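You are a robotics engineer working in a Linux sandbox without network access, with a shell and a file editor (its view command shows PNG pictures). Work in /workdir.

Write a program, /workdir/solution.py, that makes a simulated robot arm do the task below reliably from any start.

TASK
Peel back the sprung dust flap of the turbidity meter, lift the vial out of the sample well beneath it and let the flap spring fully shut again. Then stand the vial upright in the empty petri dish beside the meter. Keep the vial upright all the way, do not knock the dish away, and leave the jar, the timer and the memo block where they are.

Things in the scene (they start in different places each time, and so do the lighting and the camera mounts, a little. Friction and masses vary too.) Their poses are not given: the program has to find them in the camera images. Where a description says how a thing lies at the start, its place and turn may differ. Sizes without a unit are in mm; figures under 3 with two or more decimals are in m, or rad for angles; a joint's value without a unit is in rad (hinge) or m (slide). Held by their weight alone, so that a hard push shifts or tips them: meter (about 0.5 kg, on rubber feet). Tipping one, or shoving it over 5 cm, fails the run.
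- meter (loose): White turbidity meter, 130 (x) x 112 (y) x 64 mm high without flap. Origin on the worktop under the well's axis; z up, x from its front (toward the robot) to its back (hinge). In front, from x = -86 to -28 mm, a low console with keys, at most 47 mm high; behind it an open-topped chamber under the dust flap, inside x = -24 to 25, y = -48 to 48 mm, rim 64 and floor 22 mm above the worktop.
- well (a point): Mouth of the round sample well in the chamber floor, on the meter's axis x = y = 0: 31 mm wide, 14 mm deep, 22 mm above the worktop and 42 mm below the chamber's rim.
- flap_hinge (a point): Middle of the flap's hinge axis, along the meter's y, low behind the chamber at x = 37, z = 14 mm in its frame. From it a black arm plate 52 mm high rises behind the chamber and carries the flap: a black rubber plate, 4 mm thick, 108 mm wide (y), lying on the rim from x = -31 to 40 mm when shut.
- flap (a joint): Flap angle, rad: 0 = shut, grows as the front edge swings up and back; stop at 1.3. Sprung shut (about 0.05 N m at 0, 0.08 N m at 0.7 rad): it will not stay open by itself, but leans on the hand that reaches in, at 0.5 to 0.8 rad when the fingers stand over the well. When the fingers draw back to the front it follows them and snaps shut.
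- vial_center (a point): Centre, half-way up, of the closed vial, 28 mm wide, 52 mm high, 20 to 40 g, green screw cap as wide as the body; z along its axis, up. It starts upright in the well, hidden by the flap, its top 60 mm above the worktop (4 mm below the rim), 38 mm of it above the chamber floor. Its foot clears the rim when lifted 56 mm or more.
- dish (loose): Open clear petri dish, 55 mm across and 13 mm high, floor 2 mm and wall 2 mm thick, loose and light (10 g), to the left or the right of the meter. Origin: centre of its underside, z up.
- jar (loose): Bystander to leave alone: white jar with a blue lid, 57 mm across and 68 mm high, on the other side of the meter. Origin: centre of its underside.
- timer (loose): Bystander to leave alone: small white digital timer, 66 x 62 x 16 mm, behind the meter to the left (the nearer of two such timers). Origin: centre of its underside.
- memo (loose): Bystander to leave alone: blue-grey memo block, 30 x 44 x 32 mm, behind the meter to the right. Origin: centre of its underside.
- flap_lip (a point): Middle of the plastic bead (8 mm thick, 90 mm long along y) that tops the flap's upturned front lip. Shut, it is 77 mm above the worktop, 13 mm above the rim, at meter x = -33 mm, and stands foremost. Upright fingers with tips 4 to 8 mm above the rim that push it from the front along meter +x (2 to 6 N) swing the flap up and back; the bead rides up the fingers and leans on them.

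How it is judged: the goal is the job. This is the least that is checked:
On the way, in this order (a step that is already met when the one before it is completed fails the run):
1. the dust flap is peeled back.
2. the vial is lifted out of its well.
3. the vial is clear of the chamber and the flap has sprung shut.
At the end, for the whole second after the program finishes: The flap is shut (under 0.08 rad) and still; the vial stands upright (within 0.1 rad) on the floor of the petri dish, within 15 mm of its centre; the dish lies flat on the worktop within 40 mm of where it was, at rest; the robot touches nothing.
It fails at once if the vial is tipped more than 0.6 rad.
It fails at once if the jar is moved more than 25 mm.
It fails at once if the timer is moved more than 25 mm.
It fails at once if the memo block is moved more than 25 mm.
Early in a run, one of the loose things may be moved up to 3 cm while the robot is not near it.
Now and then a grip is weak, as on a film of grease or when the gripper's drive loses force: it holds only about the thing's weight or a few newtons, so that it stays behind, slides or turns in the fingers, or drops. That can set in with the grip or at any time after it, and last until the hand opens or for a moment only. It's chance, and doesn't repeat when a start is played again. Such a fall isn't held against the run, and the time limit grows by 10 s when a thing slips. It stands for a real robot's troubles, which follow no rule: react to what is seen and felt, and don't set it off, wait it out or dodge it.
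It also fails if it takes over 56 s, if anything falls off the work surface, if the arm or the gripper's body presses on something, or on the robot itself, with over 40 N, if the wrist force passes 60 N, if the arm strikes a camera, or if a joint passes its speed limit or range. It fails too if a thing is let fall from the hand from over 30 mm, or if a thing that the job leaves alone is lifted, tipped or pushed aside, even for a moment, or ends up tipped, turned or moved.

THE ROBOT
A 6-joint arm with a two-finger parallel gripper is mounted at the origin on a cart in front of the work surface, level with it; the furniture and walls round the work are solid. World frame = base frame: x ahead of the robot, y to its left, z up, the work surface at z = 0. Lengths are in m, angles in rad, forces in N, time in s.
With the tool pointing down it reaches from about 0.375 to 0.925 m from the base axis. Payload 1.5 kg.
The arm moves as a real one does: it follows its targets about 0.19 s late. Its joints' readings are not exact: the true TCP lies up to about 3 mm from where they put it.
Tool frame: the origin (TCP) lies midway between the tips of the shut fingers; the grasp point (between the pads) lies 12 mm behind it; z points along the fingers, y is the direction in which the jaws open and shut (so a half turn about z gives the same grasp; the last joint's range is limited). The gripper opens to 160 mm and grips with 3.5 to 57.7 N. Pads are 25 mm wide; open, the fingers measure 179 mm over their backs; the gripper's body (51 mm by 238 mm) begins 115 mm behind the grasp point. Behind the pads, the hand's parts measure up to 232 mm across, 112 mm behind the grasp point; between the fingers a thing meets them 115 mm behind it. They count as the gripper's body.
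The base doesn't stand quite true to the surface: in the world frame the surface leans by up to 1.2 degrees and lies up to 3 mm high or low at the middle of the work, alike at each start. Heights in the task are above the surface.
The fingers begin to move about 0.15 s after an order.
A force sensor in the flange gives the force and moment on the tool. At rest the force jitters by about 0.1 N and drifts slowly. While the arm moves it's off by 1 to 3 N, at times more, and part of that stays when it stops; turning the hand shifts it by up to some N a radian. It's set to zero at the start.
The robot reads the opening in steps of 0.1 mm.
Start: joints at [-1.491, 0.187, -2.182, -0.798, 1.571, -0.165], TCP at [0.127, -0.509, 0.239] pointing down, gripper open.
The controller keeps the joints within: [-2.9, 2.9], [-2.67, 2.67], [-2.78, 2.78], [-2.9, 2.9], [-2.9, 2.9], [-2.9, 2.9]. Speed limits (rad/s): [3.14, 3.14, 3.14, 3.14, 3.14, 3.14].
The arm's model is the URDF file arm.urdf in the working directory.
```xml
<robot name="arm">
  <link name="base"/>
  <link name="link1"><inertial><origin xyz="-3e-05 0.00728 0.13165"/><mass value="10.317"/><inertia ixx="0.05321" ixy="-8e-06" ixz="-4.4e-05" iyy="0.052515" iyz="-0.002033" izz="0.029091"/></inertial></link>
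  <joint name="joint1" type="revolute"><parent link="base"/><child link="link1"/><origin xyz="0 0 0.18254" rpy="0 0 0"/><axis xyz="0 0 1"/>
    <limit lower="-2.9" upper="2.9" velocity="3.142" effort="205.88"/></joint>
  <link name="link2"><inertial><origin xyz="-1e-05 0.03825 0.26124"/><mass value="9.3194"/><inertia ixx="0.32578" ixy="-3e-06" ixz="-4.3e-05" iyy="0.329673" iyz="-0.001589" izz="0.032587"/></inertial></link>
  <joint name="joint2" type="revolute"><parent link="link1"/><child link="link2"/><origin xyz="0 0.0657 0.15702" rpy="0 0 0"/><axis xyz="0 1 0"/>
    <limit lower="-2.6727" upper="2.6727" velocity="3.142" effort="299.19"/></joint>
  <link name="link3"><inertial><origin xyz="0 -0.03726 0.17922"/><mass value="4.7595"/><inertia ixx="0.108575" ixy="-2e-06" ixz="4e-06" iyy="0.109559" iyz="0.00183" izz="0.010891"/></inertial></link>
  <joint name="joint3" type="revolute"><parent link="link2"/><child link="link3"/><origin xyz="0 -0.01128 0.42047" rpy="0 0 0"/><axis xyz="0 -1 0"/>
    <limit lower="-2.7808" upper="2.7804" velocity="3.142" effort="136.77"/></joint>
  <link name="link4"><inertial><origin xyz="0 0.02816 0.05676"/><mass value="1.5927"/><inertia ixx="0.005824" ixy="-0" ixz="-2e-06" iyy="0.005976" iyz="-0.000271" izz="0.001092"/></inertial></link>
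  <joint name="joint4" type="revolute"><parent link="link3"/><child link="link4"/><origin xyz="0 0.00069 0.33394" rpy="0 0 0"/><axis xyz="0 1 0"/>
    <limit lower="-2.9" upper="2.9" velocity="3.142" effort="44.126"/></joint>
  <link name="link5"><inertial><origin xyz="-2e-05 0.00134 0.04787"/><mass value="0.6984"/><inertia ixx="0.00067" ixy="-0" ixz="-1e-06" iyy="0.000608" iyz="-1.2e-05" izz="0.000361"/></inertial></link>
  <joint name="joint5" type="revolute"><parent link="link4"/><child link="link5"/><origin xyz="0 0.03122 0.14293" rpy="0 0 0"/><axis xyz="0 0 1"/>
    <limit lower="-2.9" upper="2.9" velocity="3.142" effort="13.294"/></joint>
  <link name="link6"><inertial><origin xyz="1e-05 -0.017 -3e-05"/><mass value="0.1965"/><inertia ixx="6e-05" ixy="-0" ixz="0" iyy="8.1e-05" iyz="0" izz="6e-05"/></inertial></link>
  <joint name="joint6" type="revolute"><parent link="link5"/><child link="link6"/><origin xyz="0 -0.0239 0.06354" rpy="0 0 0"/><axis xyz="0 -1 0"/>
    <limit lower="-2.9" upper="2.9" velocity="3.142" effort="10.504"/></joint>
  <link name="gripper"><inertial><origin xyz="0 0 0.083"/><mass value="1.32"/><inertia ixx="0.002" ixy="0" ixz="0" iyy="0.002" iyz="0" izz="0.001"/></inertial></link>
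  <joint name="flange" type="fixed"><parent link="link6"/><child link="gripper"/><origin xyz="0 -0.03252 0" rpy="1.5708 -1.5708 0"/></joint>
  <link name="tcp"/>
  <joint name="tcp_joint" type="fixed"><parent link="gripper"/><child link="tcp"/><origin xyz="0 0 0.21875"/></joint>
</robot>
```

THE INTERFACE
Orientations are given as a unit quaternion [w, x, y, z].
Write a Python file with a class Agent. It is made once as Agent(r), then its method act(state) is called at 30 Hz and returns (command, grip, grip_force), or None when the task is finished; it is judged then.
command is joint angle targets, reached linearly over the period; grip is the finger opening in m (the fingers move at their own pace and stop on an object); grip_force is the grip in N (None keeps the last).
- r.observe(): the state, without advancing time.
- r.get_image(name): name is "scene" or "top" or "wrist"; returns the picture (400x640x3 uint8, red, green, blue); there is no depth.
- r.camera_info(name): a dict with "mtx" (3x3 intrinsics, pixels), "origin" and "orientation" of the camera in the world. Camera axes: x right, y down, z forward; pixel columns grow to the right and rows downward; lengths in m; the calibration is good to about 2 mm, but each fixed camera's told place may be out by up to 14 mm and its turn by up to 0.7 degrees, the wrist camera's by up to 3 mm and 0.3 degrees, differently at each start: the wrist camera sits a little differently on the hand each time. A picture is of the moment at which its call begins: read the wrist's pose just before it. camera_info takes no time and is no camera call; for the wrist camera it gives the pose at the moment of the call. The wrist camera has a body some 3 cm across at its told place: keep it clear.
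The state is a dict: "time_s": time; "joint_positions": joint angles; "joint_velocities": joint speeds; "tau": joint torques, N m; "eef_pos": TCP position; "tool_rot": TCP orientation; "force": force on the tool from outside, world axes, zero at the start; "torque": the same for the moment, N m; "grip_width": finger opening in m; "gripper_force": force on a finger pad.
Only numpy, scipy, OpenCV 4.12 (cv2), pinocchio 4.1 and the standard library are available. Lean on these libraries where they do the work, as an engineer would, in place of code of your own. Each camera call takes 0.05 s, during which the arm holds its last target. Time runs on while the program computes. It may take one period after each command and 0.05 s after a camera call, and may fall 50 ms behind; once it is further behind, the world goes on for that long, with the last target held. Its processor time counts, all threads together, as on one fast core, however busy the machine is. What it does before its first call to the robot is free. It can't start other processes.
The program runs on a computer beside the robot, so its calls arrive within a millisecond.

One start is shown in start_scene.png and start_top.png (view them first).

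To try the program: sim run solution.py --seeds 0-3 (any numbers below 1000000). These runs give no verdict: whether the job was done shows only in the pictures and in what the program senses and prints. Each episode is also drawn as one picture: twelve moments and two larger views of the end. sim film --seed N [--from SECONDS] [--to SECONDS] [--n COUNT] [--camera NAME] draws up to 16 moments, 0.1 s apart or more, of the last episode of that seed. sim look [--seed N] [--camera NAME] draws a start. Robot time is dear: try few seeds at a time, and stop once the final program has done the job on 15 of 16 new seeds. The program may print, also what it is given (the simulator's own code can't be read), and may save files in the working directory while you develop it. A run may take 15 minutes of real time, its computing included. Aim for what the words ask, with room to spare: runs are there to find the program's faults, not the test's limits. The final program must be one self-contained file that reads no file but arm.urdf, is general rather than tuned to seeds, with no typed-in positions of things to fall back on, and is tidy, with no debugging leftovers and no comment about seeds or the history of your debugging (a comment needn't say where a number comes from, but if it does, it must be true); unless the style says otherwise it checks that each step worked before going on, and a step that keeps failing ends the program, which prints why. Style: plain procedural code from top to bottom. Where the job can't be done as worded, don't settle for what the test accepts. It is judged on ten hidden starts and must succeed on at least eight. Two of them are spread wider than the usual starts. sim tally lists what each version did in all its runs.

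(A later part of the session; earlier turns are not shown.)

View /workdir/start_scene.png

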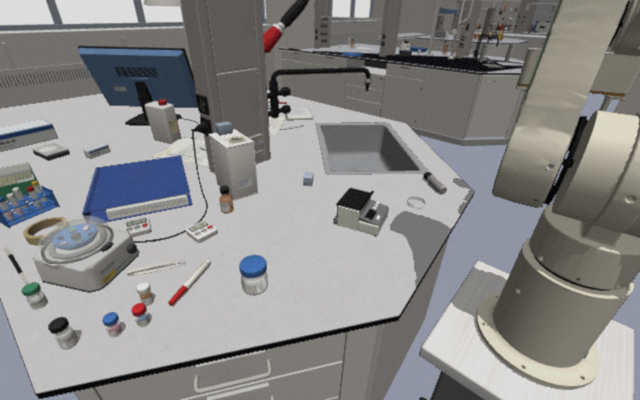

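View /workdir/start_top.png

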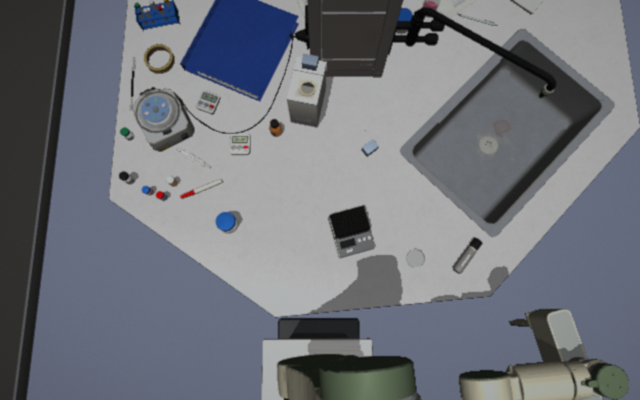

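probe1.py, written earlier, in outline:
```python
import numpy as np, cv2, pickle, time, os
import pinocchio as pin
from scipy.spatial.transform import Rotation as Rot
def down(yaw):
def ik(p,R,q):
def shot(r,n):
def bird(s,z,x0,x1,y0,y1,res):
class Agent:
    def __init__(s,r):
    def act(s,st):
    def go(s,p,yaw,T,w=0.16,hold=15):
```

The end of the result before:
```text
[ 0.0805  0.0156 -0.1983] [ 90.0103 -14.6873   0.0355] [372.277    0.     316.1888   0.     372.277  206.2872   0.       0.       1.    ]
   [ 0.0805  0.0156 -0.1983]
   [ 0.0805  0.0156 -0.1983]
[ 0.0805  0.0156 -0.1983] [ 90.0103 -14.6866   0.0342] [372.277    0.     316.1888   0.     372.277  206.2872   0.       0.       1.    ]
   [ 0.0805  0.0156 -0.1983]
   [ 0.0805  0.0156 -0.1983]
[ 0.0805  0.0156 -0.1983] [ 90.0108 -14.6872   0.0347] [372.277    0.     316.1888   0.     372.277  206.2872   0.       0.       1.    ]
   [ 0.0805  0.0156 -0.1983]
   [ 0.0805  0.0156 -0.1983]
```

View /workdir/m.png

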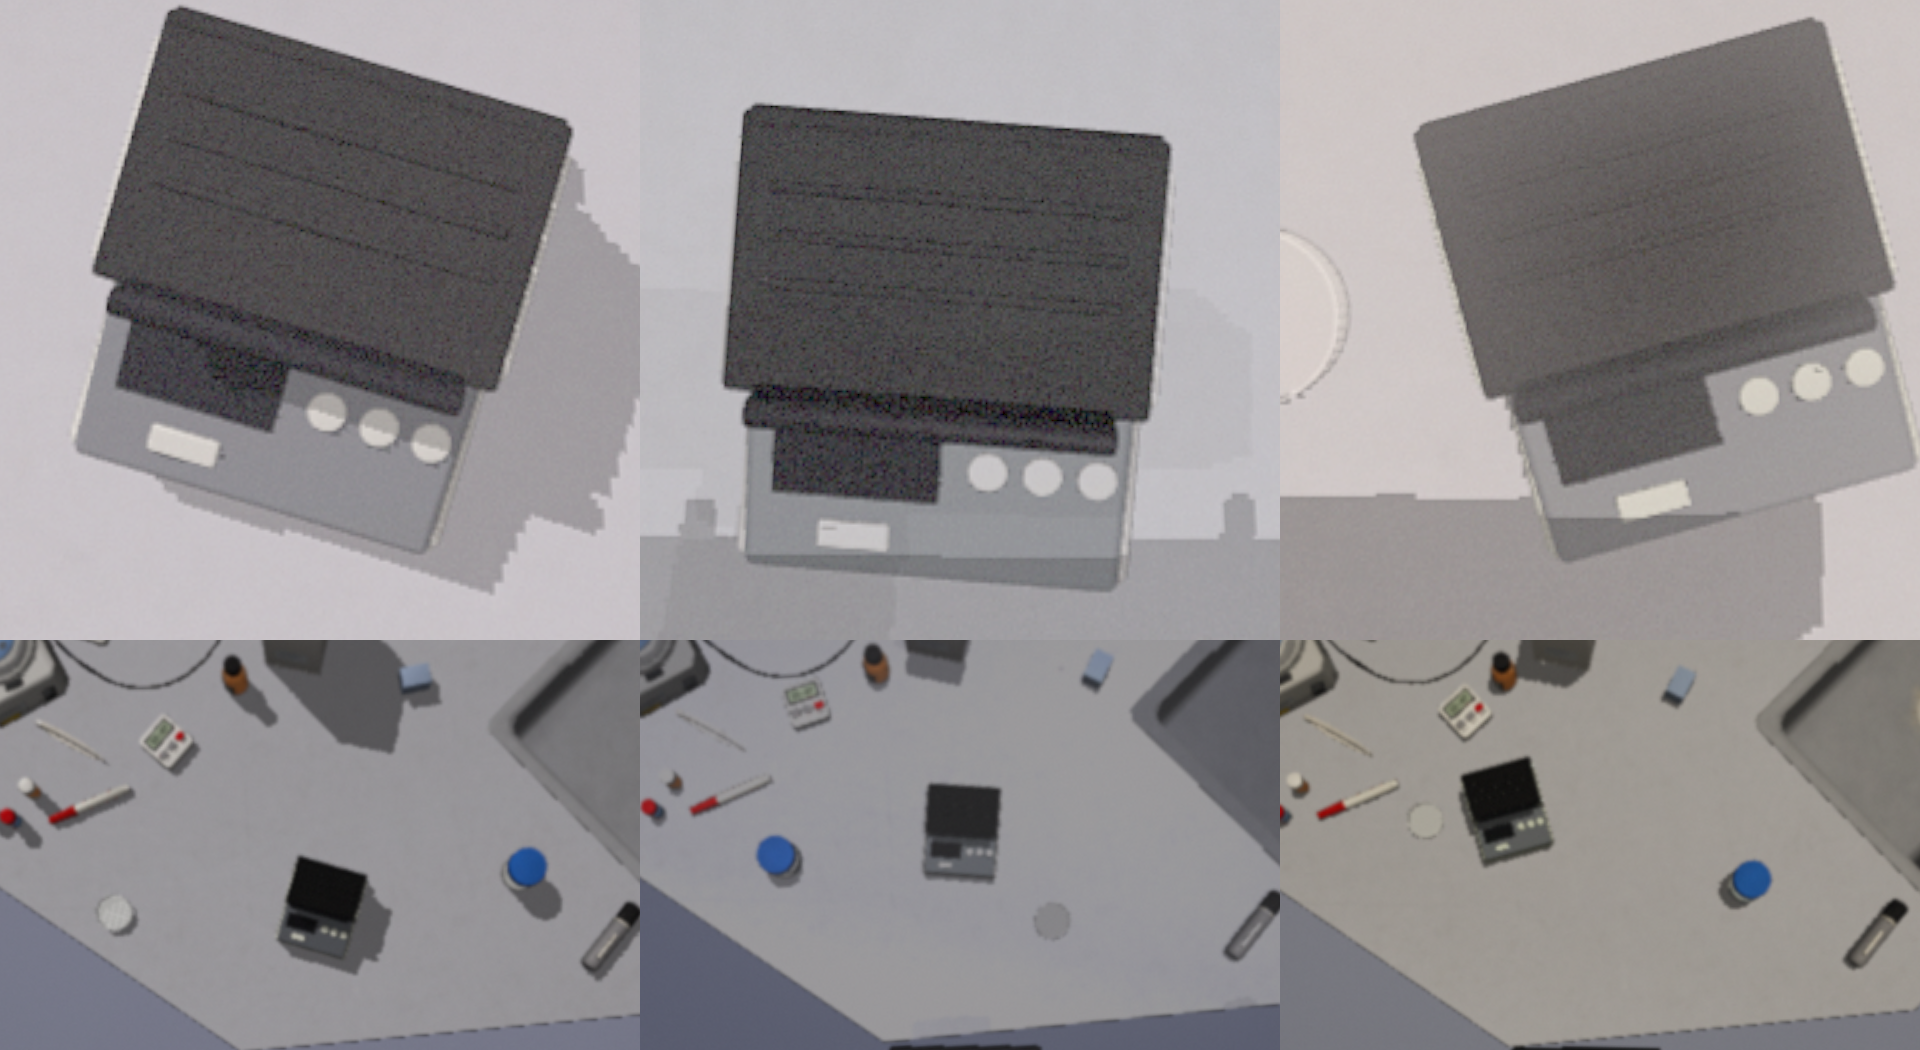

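```bash
cd /workdir; python3 -c "import matplotlib; print(matplotlib.__version__)"; python3 -c "
import pickle,glob,cv2,numpy as np
from probe1 import *
o=pickle.load(open('d/p1_556_-6.pk','rb'))
for st,c in o['log'][60:190:2]:
    pin.framesForwardKinematics(M,D,c[0])
    print(round(st['time_s'],2),D.oMf[F].translation,st['eef_pos'],st['force'],st['torque'],st['grip_width'],round(st['gripper_force'],2))
"
```

```text
2.1 [ 0.496 -0.006  0.25 ] [ 0.4957 -0.012   0.2494] [-5.6825 -0.401  -0.1414] [ 0.0759  0.1611 -0.1019] 0.160016 0.0
2.17 [ 0.496 -0.006  0.25 ] [ 0.4958 -0.0089  0.2496] [-4.8938 -0.8739 -0.2756] [ 0.0392  0.1394 -0.1144] 0.160016 0.0
2.23 [ 0.496 -0.006  0.25 ] [ 0.4958 -0.0076  0.2497] [-5.3246 -1.3866 -0.4367] [ 0.0085  0.1519 -0.1127] 0.160016 0.0
2.3 [ 0.496 -0.006  0.25 ] [ 0.4958 -0.0071  0.2497] [-5.5537 -1.2846 -0.3505] [-0.0094  0.148  -0.1131] 0.160016 0.0
2.37 [ 0.496 -0.006  0.25 ] [ 0.4958 -0.007   0.2497] [-5.2677 -1.5291 -0.5455] [-0.0125  0.1445 -0.1035] 0.160016 0.0
2.43 [ 0.496 -0.006  0.25 ] [ 0.4958 -0.0068  0.2497] [-5.4376 -1.5414 -0.2682] [-0.0164  0.1499 -0.1146] 0.160016 0.0
2.5 [ 0.496 -0.006  0.25 ] [ 0.4958 -0.0067  0.2498] [-5.1051 -1.4916 -0.4125] [-0.0189  0.1518 -0.1081] 0.160016 0.0
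2.57 [ 0.496 -0.006  0.25 ] [ 0.4958 -0.0065  0.2498] [-4.8465 -1.5269 -0.1463] [-0.0053  0.1525 -0.0989] 0.160016 0.0
2.68 [ 0.4961 -0.006   0.2497] [ 0.4958 -0.0063  0.2498] [-4.9977 -1.5986 -0.4423] [-0.0181  0.1501 -0.0979] 0.160016 0.0
2.75 [ 0.4965 -0.0061  0.2475] [ 0.4958 -0.0062  0.2498] [-5.115  -1.5922 -0.2017] [-0.0176  0.1434 -0.1123] 0.160016 0.0
2.82 [ 0.4975 -0.0063  0.2426] [ 0.4958 -0.0061  0.2498] [-5.0413 -1.7175 -0.3075] [-0.0134  0.1498 -0.1121] 0.160016 0.0
2.88 [ 0.4988 -0.0065  0.2345] [ 0.4966 -0.0061  0.2498] [-5.6709 -1.3809  0.0204] [-0.0208  0.1737 -0.1052] 0.160016 0.0
2.95 [ 0.5004 -0.0068  0.2234] [ 0.498  -0.0063  0.2482] [-5.5859 -1.2672  0.643 ] [-0.0205  0.1494 -0.1127] 0.160016 0.0
3.02 [ 0.5016 -0.0071  0.2099] [ 0.4991 -0.0065  0.2431] [-5.5086 -1.015   1.0397] [-0.0035  0.1657 -0.1176] 0.160016 0.0
3.08 [ 0.5023 -0.0072  0.1951] [ 0.5002 -0.0067  0.235 ] [-5.0781 -0.9047  0.7255] [-0.0111  0.1795 -0.1127] 0.160016 0.0
3.15 [ 0.5022 -0.0072  0.1801] [ 0.5017 -0.007   0.2245] [-5.1469 -0.1377  1.3427] [-0.0086  0.1671 -0.1185] 0.160016 0.0
3.22 [ 0.5014 -0.007   0.1658] [ 0.5029 -0.0073  0.2118] [-4.3373 -1.0059  1.61  ] [-0.0161  0.1358 -0.1159] 0.160016 0.0
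3.28 [ 0.5001 -0.0068  0.1534] [ 0.5034 -0.0074  0.1975] [-5.0217 -1.5594  0.3642] [-0.0279  0.1379 -0.1111] 0.160016 0.0
3.35 [ 0.4986 -0.0065  0.1434] [ 0.503  -0.0073  0.1827] [-4.6139 -0.6059  0.3724] [-0.0386  0.1421 -0.1119] 0.160016 0.0
3.42 [ 0.4973 -0.0063  0.1363] [ 0.502  -0.0072  0.1685] [-5.3019 -0.7362  0.3241] [-0.017   0.149  -0.1143] 0.160016 0.0
3.48 [ 0.4965 -0.0061  0.1321] [ 0.5005 -0.0069  0.1559] [-4.9371 -1.2165 -0.6673] [-0.0173  0.1563 -0.1068] 0.160016 0.0
3.55 [ 0.4961 -0.006   0.1303] [ 0.4989 -0.0066  0.1456] [-5.0147 -2.0716 -1.3952] [-0.0181  0.1589 -0.1111] 0.160016 0.0
3.62 [ 0.496 -0.006  0.13 ] [ 0.4975 -0.0063  0.138 ] [-5.3861 -1.459  -0.7311] [-0.021   0.1659 -0.1032] 0.160016 0.0
3.68 [ 0.496 -0.006  0.13 ] [ 0.4966 -0.0061  0.1331] [-5.7966 -1.0831 -0.9012] [-0.0204  0.1731 -0.1125] 0.160016 0.0
3.75 [ 0.496 -0.006  0.13 ] [ 0.4963 -0.0061  0.131 ] [-5.2722 -1.4993 -0.7762] [-0.0213  0.1776 -0.11  ] 0.160016 0.0
3.82 [ 0.496 -0.006  0.13 ] [ 0.4967 -0.0061  0.1307] [-5.3103 -1.399  -0.075 ] [-0.0171  0.1696 -0.1202] 0.160016 0.0
3.88 [ 0.496 -0.006  0.13 ] [ 0.4971 -0.0062  0.131 ] [-5.2054 -1.2606 -0.179 ] [-0.0143  0.1496 -0.1149] 0.160016 0.0
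3.95 [ 0.496 -0.006  0.13 ] [ 0.4971 -0.0062  0.1311] [-5.3709 -1.1814 -0.2303] [ 0.0006  0.1577 -0.1142] 0.160016 0.0
4.02 [ 0.496 -0.006  0.13 ] [ 0.4969 -0.0062  0.1311] [-5.0913 -1.2724 -0.4131] [-0.007   0.1611 -0.1193] 0.160016 0.0
4.08 [ 0.496 -0.006  0.13 ] [ 0.4967 -0.0061  0.1308] [-5.3388 -1.092  -0.1253] [-0.0098  0.1644 -0.119 ] 0.160016 0.0
4.15 [ 0.496 -0.006  0.13 ] [ 0.4965 -0.0061  0.1306] [-4.8876 -1.1728 -0.4946] [-0.0165  0.1605 -0.1218] 0.160016 0.0
4.27 [ 0.4963 -0.0051  0.1301] [ 0.4963 -0.006   0.1303] [-5.052  -1.2653  0.0962] [-0.0095  0.1597 -0.1144] 0.160016 0.0
4.33 [ 0.4975 -0.0021  0.1303] [ 0.4962 -0.006   0.1302] [-4.9848 -1.4482  0.064 ] [-0.009   0.1699 -0.1167] 0.160016 0.0
4.4 [0.4996 0.0037 0.1308] [ 0.4962 -0.0058  0.1302] [-4.9757 -1.3184 -0.0511] [-0.0431  0.1502 -0.1154] 0.155495 0.0
4.47 [0.5028 0.0128 0.1316] [ 0.4963 -0.0044  0.13  ] [-5.4683 -2.4096 -0.179 ] [-0.0687  0.1826 -0.1166] 0.144398 0.0
4.53 [0.5067 0.0252 0.1327] [ 0.4972 -0.0011  0.1301] [-6.0702 -2.8216 -0.4926] [-0.1078  0.1955 -0.1161] 0.131383 0.0
4.6 [0.5111 0.0408 0.1341] [0.4995 0.0048 0.1306] [-5.981  -3.2475 -0.0546] [-0.1219  0.2006 -0.1103] 0.11795699999999999 0.0
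4.67 [0.5155 0.0589 0.1358] [0.5028 0.0136 0.1315] [-5.6324 -3.2457  0.2917] [-0.1249  0.1763 -0.1114] 0.104531 0.0
4.73 [0.5195 0.079  0.1377] [0.5067 0.0255 0.1326] [-5.7242 -2.2497 -0.0345] [-0.0989  0.1701 -0.1195] 0.090968 0.0
4.8 [0.5228 0.0999 0.1398] [0.5109 0.0403 0.1339] [-4.595  -2.4478 -0.0901] [-0.0797  0.161  -0.1175] 0.077405 0.0
4.87 [0.5251 0.1207 0.1419] [0.515  0.0575 0.1354] [-4.6137 -2.3438 -0.3792] [-0.0738  0.1551 -0.1101] 0.063842 0.0
4.93 [0.5264 0.1403 0.144 ] [0.5189 0.0766 0.1373] [-4.4877 -1.795   0.1542] [-0.0492  0.1477 -0.1068] 0.053704 0.0
5.0 [0.5269 0.1576 0.1459] [0.5221 0.0967 0.1392] [-4.287  -1.3568 -0.3095] [-0.017   0.1346 -0.1027] 0.050963999999999995 0.0
5.07 [0.5269 0.1718 0.1475] [0.5244 0.1169 0.1412] [-4.721  -1.599  -0.1372] [ 0.0162  0.1361 -0.1099] 0.050279 0.0
5.13 [0.5266 0.1825 0.1487] [0.5258 0.1361 0.1432] [-4.0374 -1.2999 -1.1206] [ 0.0495  0.1305 -0.1111] 0.050005 0.0
5.2 [0.5263 0.1894 0.1495] [0.5264 0.1533 0.145 ] [-5.4387 -0.8481 -0.4613] [ 0.0581  0.1525 -0.1127] 0.050005 0.0
5.27 [0.5261 0.1929 0.1499] [0.5264 0.1677 0.1466] [-5.4075 -0.7963 -0.9552] [ 0.0843  0.1423 -0.1001] 0.050005 0.0
5.33 [0.526 0.194 0.15 ] [0.5261 0.1789 0.1478] [-5.5382 -0.013  -0.7864] [ 0.0989  0.1643 -0.1029] 0.050005 0.0
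5.4 [0.526 0.194 0.15 ] [0.5257 0.1863 0.1486] [-4.9942 -0.5979 -0.213 ] [ 0.0792  0.1578 -0.0984] 0.050005 0.0
5.47 [0.526 0.194 0.15 ] [0.5256 0.1903 0.1491] [-4.7097 -0.7826  0.0433] [ 0.0544  0.1707 -0.1062] 0.050005 0.0
5.53 [0.526 0.194 0.15 ] [0.5256 0.1921 0.1493] [-5.3127 -1.0436  0.0631] [ 0.0078  0.1475 -0.1151] 0.050005 0.0
5.6 [0.526 0.194 0.15 ] [0.5256 0.1926 0.1495] [-5.4616 -1.7294 -0.4265] [-0.0188  0.1559 -0.1024] 0.050005 0.0
5.67 [0.526 0.194 0.15 ] [0.5258 0.1929 0.1496] [-5.1247 -1.8422 -0.184 ] [-0.0107  0.1489 -0.1009] 0.050005 0.0
5.73 [0.526 0.194 0.15 ] [0.5259 0.193  0.1497] [-5.2066 -1.7916 -0.2579] [-0.0281  0.1498 -0.1007] 0.050005 0.0
5.8 [0.526 0.194 0.15 ] [0.526  0.1931 0.1497] [-5.1924 -1.9682 -0.5056] [-0.0087  0.1579 -0.1064] 0.050005 0.0
5.87 [0.526 0.194 0.15 ] [0.526  0.1933 0.1498] [-5.0093 -1.7729 -0.3558] [-0.0139  0.158  -0.0872] 0.050005 0.0
5.98 [0.5261 0.1937 0.15  ] [0.526  0.1936 0.1499] [-4.9385 -1.5754 -0.3202] [-0.0207  0.155  -0.1059] 0.050005 0.0
6.05 [0.5269 0.1917 0.15  ] [0.526  0.1937 0.1499] [-5.1775 -1.5995 -0.1745] [-0.009   0.1592 -0.1136] 0.050005 0.0
6.12 [0.5287 0.1867 0.15  ] [0.526  0.1937 0.1499] [-5.3577 -1.6411 -0.3203] [-0.003   0.1463 -0.1026] 0.050005 0.0
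6.18 [0.5319 0.1778 0.15  ] [0.5261 0.1936 0.1499] [-5.5346 -0.8385 -0.2507] [ 0.0487  0.1802 -0.1038] 0.050005 0.0
6.25 [0.5363 0.1646 0.15  ] [0.5269 0.1915 0.1499] [-5.655   0.1702  0.2913] [ 0.0901  0.1962 -0.1205] 0.050005 0.0
6.32 [0.5416 0.1469 0.15  ] [0.5288 0.1862 0.15  ] [-5.4593  0.7378 -0.539 ] [ 0.1135  0.197  -0.1089] 0.050005 0.0
6.38 [0.5474 0.1247 0.15  ] [0.5321 0.1773 0.1501] [-6.0698  1.005   0.1183] [ 0.1235  0.1839 -0.1266] 0.050005 0.0
6.45 [0.553  0.0984 0.15  ] [0.5365 0.1642 0.1502] [-5.8639  0.1854 -0.4574] [ 0.1259  0.1732 -0.1258] 0.050005 0.0
6.52 [0.5578 0.0688 0.15  ] [0.5417 0.1472 0.1502] [-5.9339  0.748  -0.7853] [ 0.1341  0.1807 -0.1363] 0.050005 0.0
Traceback (most recent call last):
  File "<string>", line 1, in <module>
    import matplotlib; print(matplotlib.__version__)
    ^^^^^^^^^^^^^^^^^
ModuleNotFoundError: No module named 'matplotlib'
```

```bash
cd /workdir; cat > vis.py <<'E'
import cv2
import numpy as np
from types import SimpleNamespace
from scipy.ndimage import map_coordinates
from scipy.optimize import least_squares
from scipy.spatial.transform import Rotation
FLAP_TOP=0.068; FLAP_X=(-0.031,0.040); FLAP_HALF=0.054; DISH_RADIUS=0.0268

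def turn(yaw):
    return Rotation.from_euler("z", yaw).as_matrix()

def project(shot, points):
    p = (points - shot.origin) @ shot.rot @ shot.mtx.T
    return p[..., :2] / p[..., 2:]

def plan_view(shot, centre, half, step):
    x, y = (centre[i] + np.arange(-half[i], half[i], step) for i in (0, 1))
    grid = np.stack(np.broadcast_arrays(x[:, None], y[None, :], centre[2]), axis=-1)
    pixels = project(shot, grid).astype(np.float32)
    view = cv2.remap(shot.image, pixels, None, cv2.INTER_LINEAR, borderMode=cv2.BORDER_REPLICATE)
    return view.astype(np.float32), grid

def find_flap(shot, centre, half, step=0.002):
    view, grid = plan_view(shot, centre, half, step)
    light = np.log(view.max(axis=2) + 10)
    n = int(0.085 / step)
    u, v = np.mgrid[-n:n + 1, -n:n + 1] * step
    best = (-np.inf, None, None)
    for yaw in np.arange(-0.8, 0.81, 0.08):
        x = np.cos(yaw) * u + np.sin(yaw) * v
        y = np.abs(np.cos(yaw) * v - np.sin(yaw) * u)
        plate = (x > FLAP_X[0]) & (x < FLAP_X[1]) & (y < FLAP_HALF)
        border = (x > FLAP_X[0]) & (x < FLAP_X[1] + 0.012) & (y < FLAP_HALF + 0.012) & ~plate
        score = cv2.filter2D(light, -1, border / border.sum() - plate / plate.sum())
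        cell = np.unravel_index(score.argmax(), score.shape)
        if score[cell] > best[0]:
            best = (score[cell], grid[cell], yaw)
    return best

def fit_flap(shot, top, yaw):
    along, across = np.linspace(-0.025, 0.034, 25), np.linspace(-0.048, 0.048, 40)
    edge = np.array([(x, s * FLAP_HALF, 0) for s in (-1, 1) for x in along] + [(FLAP_X[1], y, 0) for y in across])
    out = np.array([(0, s, 0) for s in (-1, 1) for x in along] + [(1, 0, 0) for y in across])
    light = cv2.GaussianBlur(shot.image.mean(axis=2), (0, 0), 0.7)
    pose = np.append(top, yaw)
    def outline(pose, points):
        return project(shot, points @ turn(pose[3]).T + pose[:3])
    for reach in (12, 4):
        pixels = outline(pose, edge)
        tangent = outline(pose, edge + 0.001 * np.cross(out, [0, 0, 1])) - pixels
        normal = tangent @ [[0, -1], [1, 0]] / np.linalg.norm(tangent, axis=1, keepdims=True)
        normal *= np.sign(np.sum(normal * (outline(pose, edge + 0.001 * out) - pixels), axis=1, keepdims=True))
        offsets = np.arange(-reach, reach, 0.2)
        probes = pixels[:, None] + offsets[:, None] * normal[:, None]
        profile = map_coordinates(light, [probes[..., 1], probes[..., 0]], order=1, mode="nearest")
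        rise = profile[:, 8:] - profile[:, :-8]
        seen = pixels + offsets[4 + rise.argmax(axis=1), None] * normal
        fit = least_squares(lambda p: np.sum((outline(p, edge) - seen) * normal, axis=1), pose, loss="soft_l1", f_scale=0.5, x_scale=0.001)
        pose = fit.x
    return np.mean(np.abs(fit.fun) < 1.0), pose[:3], pose[3]

def ring_scores(shot, centre, half, step, floor):
    view, grid = plan_view(shot, centre, half, step)
    light = cv2.GaussianBlur(np.log(view.mean(axis=2) + 10), (0, 0), 0.8)
    gx, gy = np.gradient(light)
    weight = gx ** 2 + gy ** 2 + floor ** 2
    n = int(1.3 * DISH_RADIUS / step)
    u, v = np.mgrid[-n:n + 1, -n:n + 1] * step
    ring = np.exp(-0.5 * ((np.hypot(u, v) - DISH_RADIUS) / (1.2*step)) ** 2)
    ring /= ring.sum()
    angle = 2 * np.arctan2(v, u)
    score = (cv2.filter2D((gx ** 2 - gy ** 2) / weight, -1, ring * np.cos(angle))
             + cv2.filter2D(2 * gx * gy / weight, -1, ring * np.sin(angle)))
    blue = (view[..., 2] > 1.8 * view[..., 0] + 15).astype(np.uint8)
    score[cv2.distanceTransform(1 - blue, cv2.DIST_L2, 3) * step < 0.04] = 0
    return score, grid
E
cat > t1.py <<'E'
from vis import *
import pickle,glob,time
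np.set_printoptions(precision=4,suppress=True,linewidth=200)
S=lambda s:SimpleNamespace(image=s['im'],origin=s['o'],rot=s['R'],mtx=s['K'])
def peaks(sc,g,step,k=3):
    sc=sc.copy();o=[]
    for i in range(k):
        c=np.unravel_index(sc.argmax(),sc.shape); o.append((round(float(sc[c]),2),g[c][:2]))
        sc[np.linalg.norm(g-g[c],axis=2)<0.03]=0
    return o
for f in sorted(glob.glob('d/p1_*')):
    o=pickle.load(open(f,'rb')); print(f)
    t=time.time(); sc,p,yaw=find_flap(S(o['top']),[0.55,0,0.068],(0.25,0.35),0.003); print(sc,p,yaw,time.time()-t)
    for k in ['w0','w1']:
        t=time.time(); sc,p2,yaw=find_flap(S(o[k]),p,(0.11,0.11)); print(sc,p2,yaw,fit_flap(S(o[k]),p2,yaw),time.time()-t)
    t=time.time();pk=peaks(*ring_scores(S(o['top']),[p[0],p[1],0.008],(0.3,0.5),0.002,0.01),0.002);print(pk,time.time()-t)
    for k in ['w0','w1','w2','w3']:
        print(k,peaks(*ring_scores(S(o[k]),[*pk[0][1],0.008],(0.08,0.08),0.001,0.01),0.001))
E
python3 t1.py
```

```text
d/p1_436_-8.pk
1.529805 [ 0.438 -0.008  0.068] -0.24000000000000032 0.044875383377075195
1.4203055 [ 0.454 -0.01   0.068] -0.3200000000000003 (np.float64(1.0), array([ 0.4538, -0.0107,  0.0614]), np.float64(-0.2871706797016786)) 0.05408453941345215
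1.4169828 [ 0.454 -0.01   0.068] -0.3200000000000003 (np.float64(1.0), array([ 0.4536, -0.0102,  0.0624]), np.float64(-0.28645236306936217)) 0.037821292877197266
[(0.66, array([0.412, 0.318])), (0.58, array([0.392, 0.03 ])), (0.49, array([ 0.372, -0.02 ]))] 0.0392916202545166
w0 [(0.75, array([0.432, 0.316])), (0.28, array([0.411, 0.365])), (0.21, array([0.409, 0.397]))]
w1 [(0.05, array([0.356, 0.286])), (0.04, array([0.356, 0.316])), (0.04, array([0.356, 0.346]))]
w2 [(0.81, array([0.432, 0.318])), (0.21, array([0.37 , 0.291])), (0.15, array([0.422, 0.366]))]
w3 [(0.11, array([0.351, 0.283])), (0.11, array([0.351, 0.253])), (0.11, array([0.351, 0.316]))]
d/p1_556_-6.pk
1.0678085 [ 0.555 -0.005  0.068] -0.0800000000000004 0.03738069534301758
1.5805533 [ 0.557 -0.003  0.068] -0.0800000000000004 (np.float64(1.0), array([ 0.5572, -0.0023,  0.0654]), np.float64(-0.07811830428089572)) 0.035547494888305664
1.584954 [ 0.557 -0.003  0.068] -0.0800000000000004 (np.float64(1.0), array([ 0.5571, -0.0025,  0.0664]), np.float64(-0.07806849418688579)) 0.035936832427978516
[(0.57, array([0.505, 0.023])), (0.56, array([0.795, 0.129])), (0.52, array([0.565, 0.481]))] 0.03740501403808594
w0 [(0.37, array([ 0.486, -0.024])), (0.36, array([0.49, 0.03])), (0.28, array([0.425, 0.01 ]))]
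w1 [(0.34, array([ 0.481, -0.027])), (0.34, array([0.488, 0.038])), (0.32, array([0.539, 0.043]))]
w2 [(0.36, array([0.487, 0.008])), (0.29, array([0.462, 0.099])), (0.27, array([ 0.483, -0.045]))]
w3 [(0.31, array([ 0.494, -0.057])), (0.29, array([ 0.479, -0.023])), (0.29, array([0.485, 0.051]))]
d/p1_584_146.pk
1.521105 [0.585 0.148 0.068] 0.23999999999999955 0.03736066818237305
1.0517786 [0.599 0.132 0.068] 0.23999999999999955 (np.float64(1.0), array([0.5991, 0.1318, 0.063 ]), np.float64(0.26689555081820643)) 0.03510141372680664
1.1696323 [0.599 0.132 0.068] 0.23999999999999955 (np.float64(1.0), array([0.5989, 0.1315, 0.0643]), np.float64(0.2662860514216589)) 0.036339759826660156
[(0.52, array([0.531, 0.154])), (0.5, array([0.621, 0.612])), (0.5, array([0.559, 0.272]))] 0.03982830047607422
w0 [(0.34, array([0.529, 0.138])), (0.28, array([0.471, 0.127])), (0.26, array([0.49 , 0.074]))]
w1 [(0.39, array([0.531, 0.138])), (0.35, array([0.481, 0.113])), (0.22, array([0.539, 0.087]))]
w2 [(0.26, array([0.524, 0.118])), (0.25, array([0.571, 0.132])), (0.18, array([0.607, 0.232]))]
w3 [(0.33, array([0.521, 0.158])), (0.28, array([0.534, 0.104])), (0.24, array([0.582, 0.125]))]
```

```bash
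cd /workdir; for s in $(seq 13 60); do sim look --seed $s --camera top >/dev/null; done
cat >> vis.py <<'E'

def ring_scores(shot, centre, half, step, floor=0.01):
    view, grid = plan_view(shot, centre, half, step)
    light = cv2.GaussianBlur(np.log(view.mean(axis=2) + 10), (0, 0), 0.8)
    gx, gy = np.gradient(light)
    weight = gx ** 2 + gy ** 2 + floor ** 2
    cos2, sin2 = (gx ** 2 - gy ** 2) / weight, 2 * gx * gy / weight
    n = int(1.3 * DISH_RADIUS / step)
    u, v = np.mgrid[-n:n + 1, -n:n + 1] * step
    ring = np.exp(-0.5 * ((np.hypot(u, v) - DISH_RADIUS) / (1.2*step)) ** 2).astype(np.float32)
    angle = np.arctan2(v, u).astype(np.float32)
    arcs = []
    for k in range(8):
        arc = ring * (np.floor(angle * 4 / np.pi) % 8 == k)
        arc /= arc.sum()
        arcs.append(cv2.filter2D(cos2, -1, arc * np.cos(2 * angle)) + cv2.filter2D(sin2, -1, arc * np.sin(2 * angle)))
    score = np.sort(arcs, axis=0)[:5].mean(axis=0)
    blue = (view[..., 2] > 1.8 * view[..., 0] + 15).astype(np.uint8)
    score[cv2.distanceTransform(1 - blue, cv2.DIST_L2, 3) * step < 0.035] = 0
    return score, grid
E
cat > t2.py <<'E'
from vis import *
import pickle,glob,time
np.set_printoptions(precision=3,suppress=True,linewidth=200)
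exec(open('t1.py').read().split('for f in')[0])
o=pickle.load(open('d/p1_584_146.pk','rb')); sh=S(o['top']); ims=[]
for s in range(1,61):
    sh.image=cv2.imread(f'pics/look_{s}.png')[:,:,::-1].copy()
    sc,p,yaw=find_flap(sh,[0.55,0,0.068],(0.25,0.35),0.003)
    t=time.time()
    score,g=ring_scores(sh,[p[0],p[1],0.008],(0.32,0.5),0.002)
    l=(g-p)@turn(yaw); score[abs(l[...,1])<0.075]=0
    pk=peaks(score,g,0,2); d=(np.append(pk[0][1],0)-p)@turn(yaw)
    print(s,round(sc,2),p[:2],round(yaw,2),pk,d[:2],round(time.time()-t,2))
    im=sh.image[:,:,::-1].copy()
    cv2.circle(im,tuple(project(sh,np.append(pk[0][1],0.008)).astype(int)),15,(0,0,255)); cv2.circle(im,tuple(project(sh,p).astype(int)),3,(0,255,0))
    ims.append(im[140:320,170:490])
cv2.imwrite('m.png',np.vstack([np.hstack(ims[i:i+6]) for i in range(0,60,6)]))
E
python3 t2.py
```

View /workdir/m.png

```text
1 1.52 [0.585 0.148] 0.24 [(0.39, array([0.555, 0.27 ])), (0.31, array([0.897, 0.364]))] [-0.0001  0.1256] 0.16
2 1.52 [ 0.441 -0.092] -0.24 [(0.81, array([ 0.717, -0.52 ])), (0.52, array([ 0.409, -0.242]))] [ 0.3698 -0.3501] 0.16
3 1.52 [ 0.567 -0.065] 0.08 [(0.8, array([ 0.713, -0.533])), (0.5, array([0.771, 0.129]))] [ 0.1081 -0.4782] 0.16
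4 1.71 [0.48  0.019] -0.16 [(0.64, array([0.442, 0.215])), (0.48, array([0.736, 0.155]))] [-0.0687  0.1874] 0.15
5 1.67 [0.441 0.097] -0.08 [(0.63, array([ 0.421, -0.231])), (0.35, array([ 0.155, -0.071]))] [ 0.0063 -0.3285] 0.15
6 1.06 [0.537 0.013] -0.16 [(0.49, array([ 0.375, -0.111])), (0.48, array([0.783, 0.125]))] [-0.1402 -0.1482] 0.15
7 1.66 [0.564 0.082] -0.16 [(0.63, array([0.372, 0.222])), (0.55, array([0.782, 0.162]))] [-0.2119  0.1076] 0.16
8 1.59 [0.504 0.103] 0.24 [(0.59, array([ 0.338, -0.329])), (0.39, array([ 0.76 , -0.171]))] [-0.2639 -0.3802] 0.15
9 1.6 [ 0.459 -0.059] 0.08 [(0.53, array([ 0.261, -0.303])), (0.38, array([ 0.649, -0.545]))] [-0.2169 -0.2274] 0.15
10 1.15 [ 0.621 -0.08 ] -0.16 [(0.85, array([0.885, 0.09 ])), (0.83, array([ 0.757, -0.48 ]))] [0.2335 0.2099] 0.15
11 1.54 [ 0.408 -0.002] -0.32 [(0.55, array([ 0.384, -0.34 ])), (0.55, array([0.394, 0.324]))] [ 0.0835 -0.3284] 0.16
12 1.69 [0.459 0.145] -0.24 [(0.39, array([ 0.731, -0.165])), (0.32, array([0.555, 0.229]))] [ 0.3379 -0.2365] 0.16
13 1.07 [0.591 0.1  ] -0.16 [(0.38, array([0.457, 0.202])), (0.27, array([0.895, 0.342]))] [-0.1485  0.0793] 0.16
14 1.58 [0.438 0.094] 0.16 [(0.42, array([0.402, 0.346])), (0.25, array([ 0.134, -0.08 ]))] [0.0046 0.2545] 0.15
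15 1.05 [ 0.621 -0.02 ] -0.4 [(0.86, array([0.899, 0.004])), (0.61, array([0.363, 0.26 ]))] [0.2467 0.1304] 0.15
16 1.66 [0.453 0.049] -0.16 [(0.65, array([0.501, 0.205])), (0.49, array([ 0.741, -0.157]))] [0.0225 0.1617] 0.15
17 1.12 [ 0.66 -0.08] -0.08 [(0.85, array([0.914, 0.03 ])), (0.8, array([ 0.724, -0.534]))] [0.2444 0.1299] 0.15
18 1.55 [0.543 0.001] -0.32 [(0.5, array([0.769, 0.107])), (0.35, array([0.449, 0.317]))] [0.1812 0.1717] 0.16
19 1.12 [0.564 0.079] -0.24 [(0.47, array([0.756, 0.137])), (0.31, array([0.864, 0.343]))] [0.1727 0.102 ] 0.16
20 1.19 [ 0.435 -0.068] -0.16 [(0.79, array([ 0.707, -0.508])), (0.54, array([ 0.361, -0.234]))] [ 0.3386 -0.391 ] 0.16
21 0.97 [0.471 0.103] -0.24 [(0.44, array([ 0.483, -0.267])), (0.35, array([ 0.151, -0.061]))] [ 0.0996 -0.3565] 0.16
22 1.65 [ 0.525 -0.017] 0.08 [(0.64, array([0.465, 0.253])), (0.58, array([0.747, 0.123]))] [-0.0382  0.2739] 0.16
23 1.46 [0.615 0.13 ] -0.16 [(0.56, array([0.485, 0.348])), (0.35, array([ 0.747, -0.148]))] [-0.1631  0.1945] 0.15
24 1.12 [0.528 0.082] -0.0 [(0.69, array([ 0.408, -0.216])), (0.39, array([ 0.76 , -0.192]))] [-0.12  -0.298] 0.14
25 0.99 [ 0.453 -0.002] -0.0 [(0.7, array([ 0.505, -0.336])), (0.39, array([0.359, 0.248]))] [ 0.052 -0.334] 0.15
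26 1.24 [ 0.474 -0.029] 0.08 [(0.55, array([0.762, 0.125])), (0.41, array([0.364, 0.293]))] [0.2994 0.1305] 0.15
27 1.52 [ 0.45  -0.017] -0.08 [(0.52, array([ 0.722, -0.499])), (0.46, array([0.538, 0.207]))] [ 0.3096 -0.4587] 0.15
28 1.65 [0.462 0.037] -0.24 [(0.63, array([ 0.774, -0.117])), (0.43, array([0.426, 0.415]))] [ 0.3397 -0.0754] 0.15
29 1.56 [ 0.435 -0.02 ] -0.16 [(0.33, array([0.455, 0.144])), (0.28, array([0.145, 0.108]))] [-0.0064  0.1651] 0.14
30 1.28 [ 0.486 -0.08 ] -0.0 [(0.87, array([ 0.692, -0.532])), (0.47, array([ 0.438, -0.306]))] [ 0.206 -0.452] 0.15
31 1.65 [0.609 0.046] 0.08 [(0.45, array([0.441, 0.152])), (0.29, array([ 0.753, -0.112]))] [-0.159   0.1191] 0.15
32 1.66 [ 0.474 -0.005] -0.08 [(0.7, array([ 0.388, -0.161])), (0.51, array([0.752, 0.157]))] [-0.0733 -0.1624] 0.15
33 1.6 [0.591 0.07 ] -0.24 [(0.55, array([0.381, 0.282])), (0.34, array([ 0.675, -0.152]))] [-0.2544  0.156 ] 0.15
34 0.93 [0.543 0.055] 0.08 [(0.51, array([ 0.427, -0.275])), (0.48, array([ 0.735, -0.143]))] [-0.142  -0.3197] 0.15
35 0.93 [ 0.573 -0.077] 0.24 [(0.79, array([ 0.707, -0.519])), (0.54, array([0.761, 0.141]))] [ 0.0251 -0.4612] 0.15
36 1.15 [0.456 0.01 ] -0.08 [(0.5, array([0.394, 0.216])), (0.43, array([0.754, 0.106]))] [-0.0783  0.2004] 0.15
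37 1.63 [ 0.45  -0.008] 0.16 [(0.46, array([ 0.354, -0.272])), (0.42, array([0.746, 0.126]))] [-0.1368 -0.2453] 0.15
38 1.11 [0.474 0.037] -0.0 [(0.44, array([ 0.698, -0.181])), (0.43, array([0.368, 0.237]))] [ 0.224 -0.218] 0.15
39 1.6 [0.525 0.025] -0.16 [(0.65, array([0.785, 0.101])), (0.47, array([ 0.339, -0.203]))] [0.2446 0.1165] 0.16
40 1.1 [0.492 0.004] -0.4 [(0.5, array([0.77 , 0.086])), (0.41, array([ 0.316, -0.326]))] [0.2241 0.1838] 0.16
41 0.78 [0.513 0.094] 0.16 [(0.43, array([0.379, 0.242])), (0.26, array([0.697, 0.276]))] [-0.1087  0.1675] 0.16
42 1.06 [0.585 0.058] -0.0 [(0.45, array([ 0.351, -0.246])), (0.39, array([ 0.677, -0.136]))] [-0.234 -0.304] 0.15
43 1.51 [ 0.516 -0.101] 0.24 [(0.82, array([ 0.714, -0.523])), (0.5, array([0.77 , 0.135]))] [ 0.092 -0.457] 0.15
44 1.51 [ 0.57  -0.086] 0.24 [(0.86, array([ 0.682, -0.542])), (0.57, array([ 0.498, -0.244]))] [ 0.0004 -0.4696] 0.16
45 1.32 [ 0.594 -0.059] 0.24 [(0.82, array([ 0.692, -0.515])), (0.52, array([0.472, 0.293]))] [-0.0132 -0.4662] 0.15
46 1.51 [ 0.63  -0.026] 0.08 [(0.54, array([0.776, 0.124])), (0.51, array([ 0.476, -0.186]))] [0.1575 0.1379] 0.15
47 1.52 [0.609 0.037] -0.32 [(0.52, array([0.463, 0.341])), (0.47, array([0.783, 0.105]))] [-0.2342  0.2426] 0.15
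48 1.59 [0.477 0.121] 0.16 [(0.48, array([ 0.761, -0.113])), (0.41, array([ 0.411, -0.327]))] [ 0.2431 -0.2763] 0.16
49 1.19 [0.456 0.076] -0.0 [(0.32, array([0.546, 0.236])), (0.31, array([0.774, 0.574]))] [0.09 0.16] 0.15
50 1.47 [0.546 0.112] 0.32 [(0.44, array([0.46, 0.29])), (0.32, array([ 0.752, -0.198]))] [-0.0256  0.196 ] 0.15
51 1.58 [0.543 0.013] -0.08 [(0.65, array([0.767, 0.169])), (0.45, array([0.451, 0.317]))] [0.2108 0.1734] 0.14
52 1.47 [ 0.54  -0.005] -0.24 [(0.82, array([0.436, 0.287])), (0.36, array([ 0.412, -0.365]))] [-0.1704  0.2589] 0.14
53 1.54 [ 0.462 -0.059] 0.08 [(0.47, array([ 0.386, -0.199])), (0.46, array([0.776, 0.189]))] [-0.0869 -0.1335] 0.15
54 0.95 [ 0.414 -0.095] 0.08 [(0.64, array([ 0.712, -0.507])), (0.48, array([0.504, 0.227]))] [ 0.2641 -0.4345] 0.16
55 1.65 [0.621 0.046] -0.0 [(0.55, array([ 0.781, -0.104])), (0.4, array([0.747, 0.178]))] [ 0.16 -0.15] 0.16
56 1.46 [0.618 0.052] 0.24 [(0.41, array([ 0.458, -0.168])), (0.37, array([0.496, 0.488]))] [-0.2077 -0.1757] 0.15
57 1.59 [ 0.576 -0.116] -0.16 [(0.84, array([ 0.632, -0.548])), (0.84, array([ 0.87 , -0.012]))] [ 0.1241 -0.4176] 0.16
58 0.92 [ 0.501 -0.002] -0.24 [(0.75, array([0.775, 0.158])), (0.4, array([ 0.437, -0.14 ]))] [0.2281 0.2205] 0.15
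59 0.94 [0.576 0.184] 0.08 [(0.83, array([0.868, 0.082])), (0.31, array([0.66 , 0.632]))] [ 0.2829 -0.125 ] 0.16
60 1.07 [ 0.528 -0.17 ] 0.16 [(0.81, array([ 0.64, -0.56])), (0.51, array([0.392, 0.188]))] [ 0.0484 -0.4029] 0.16
```

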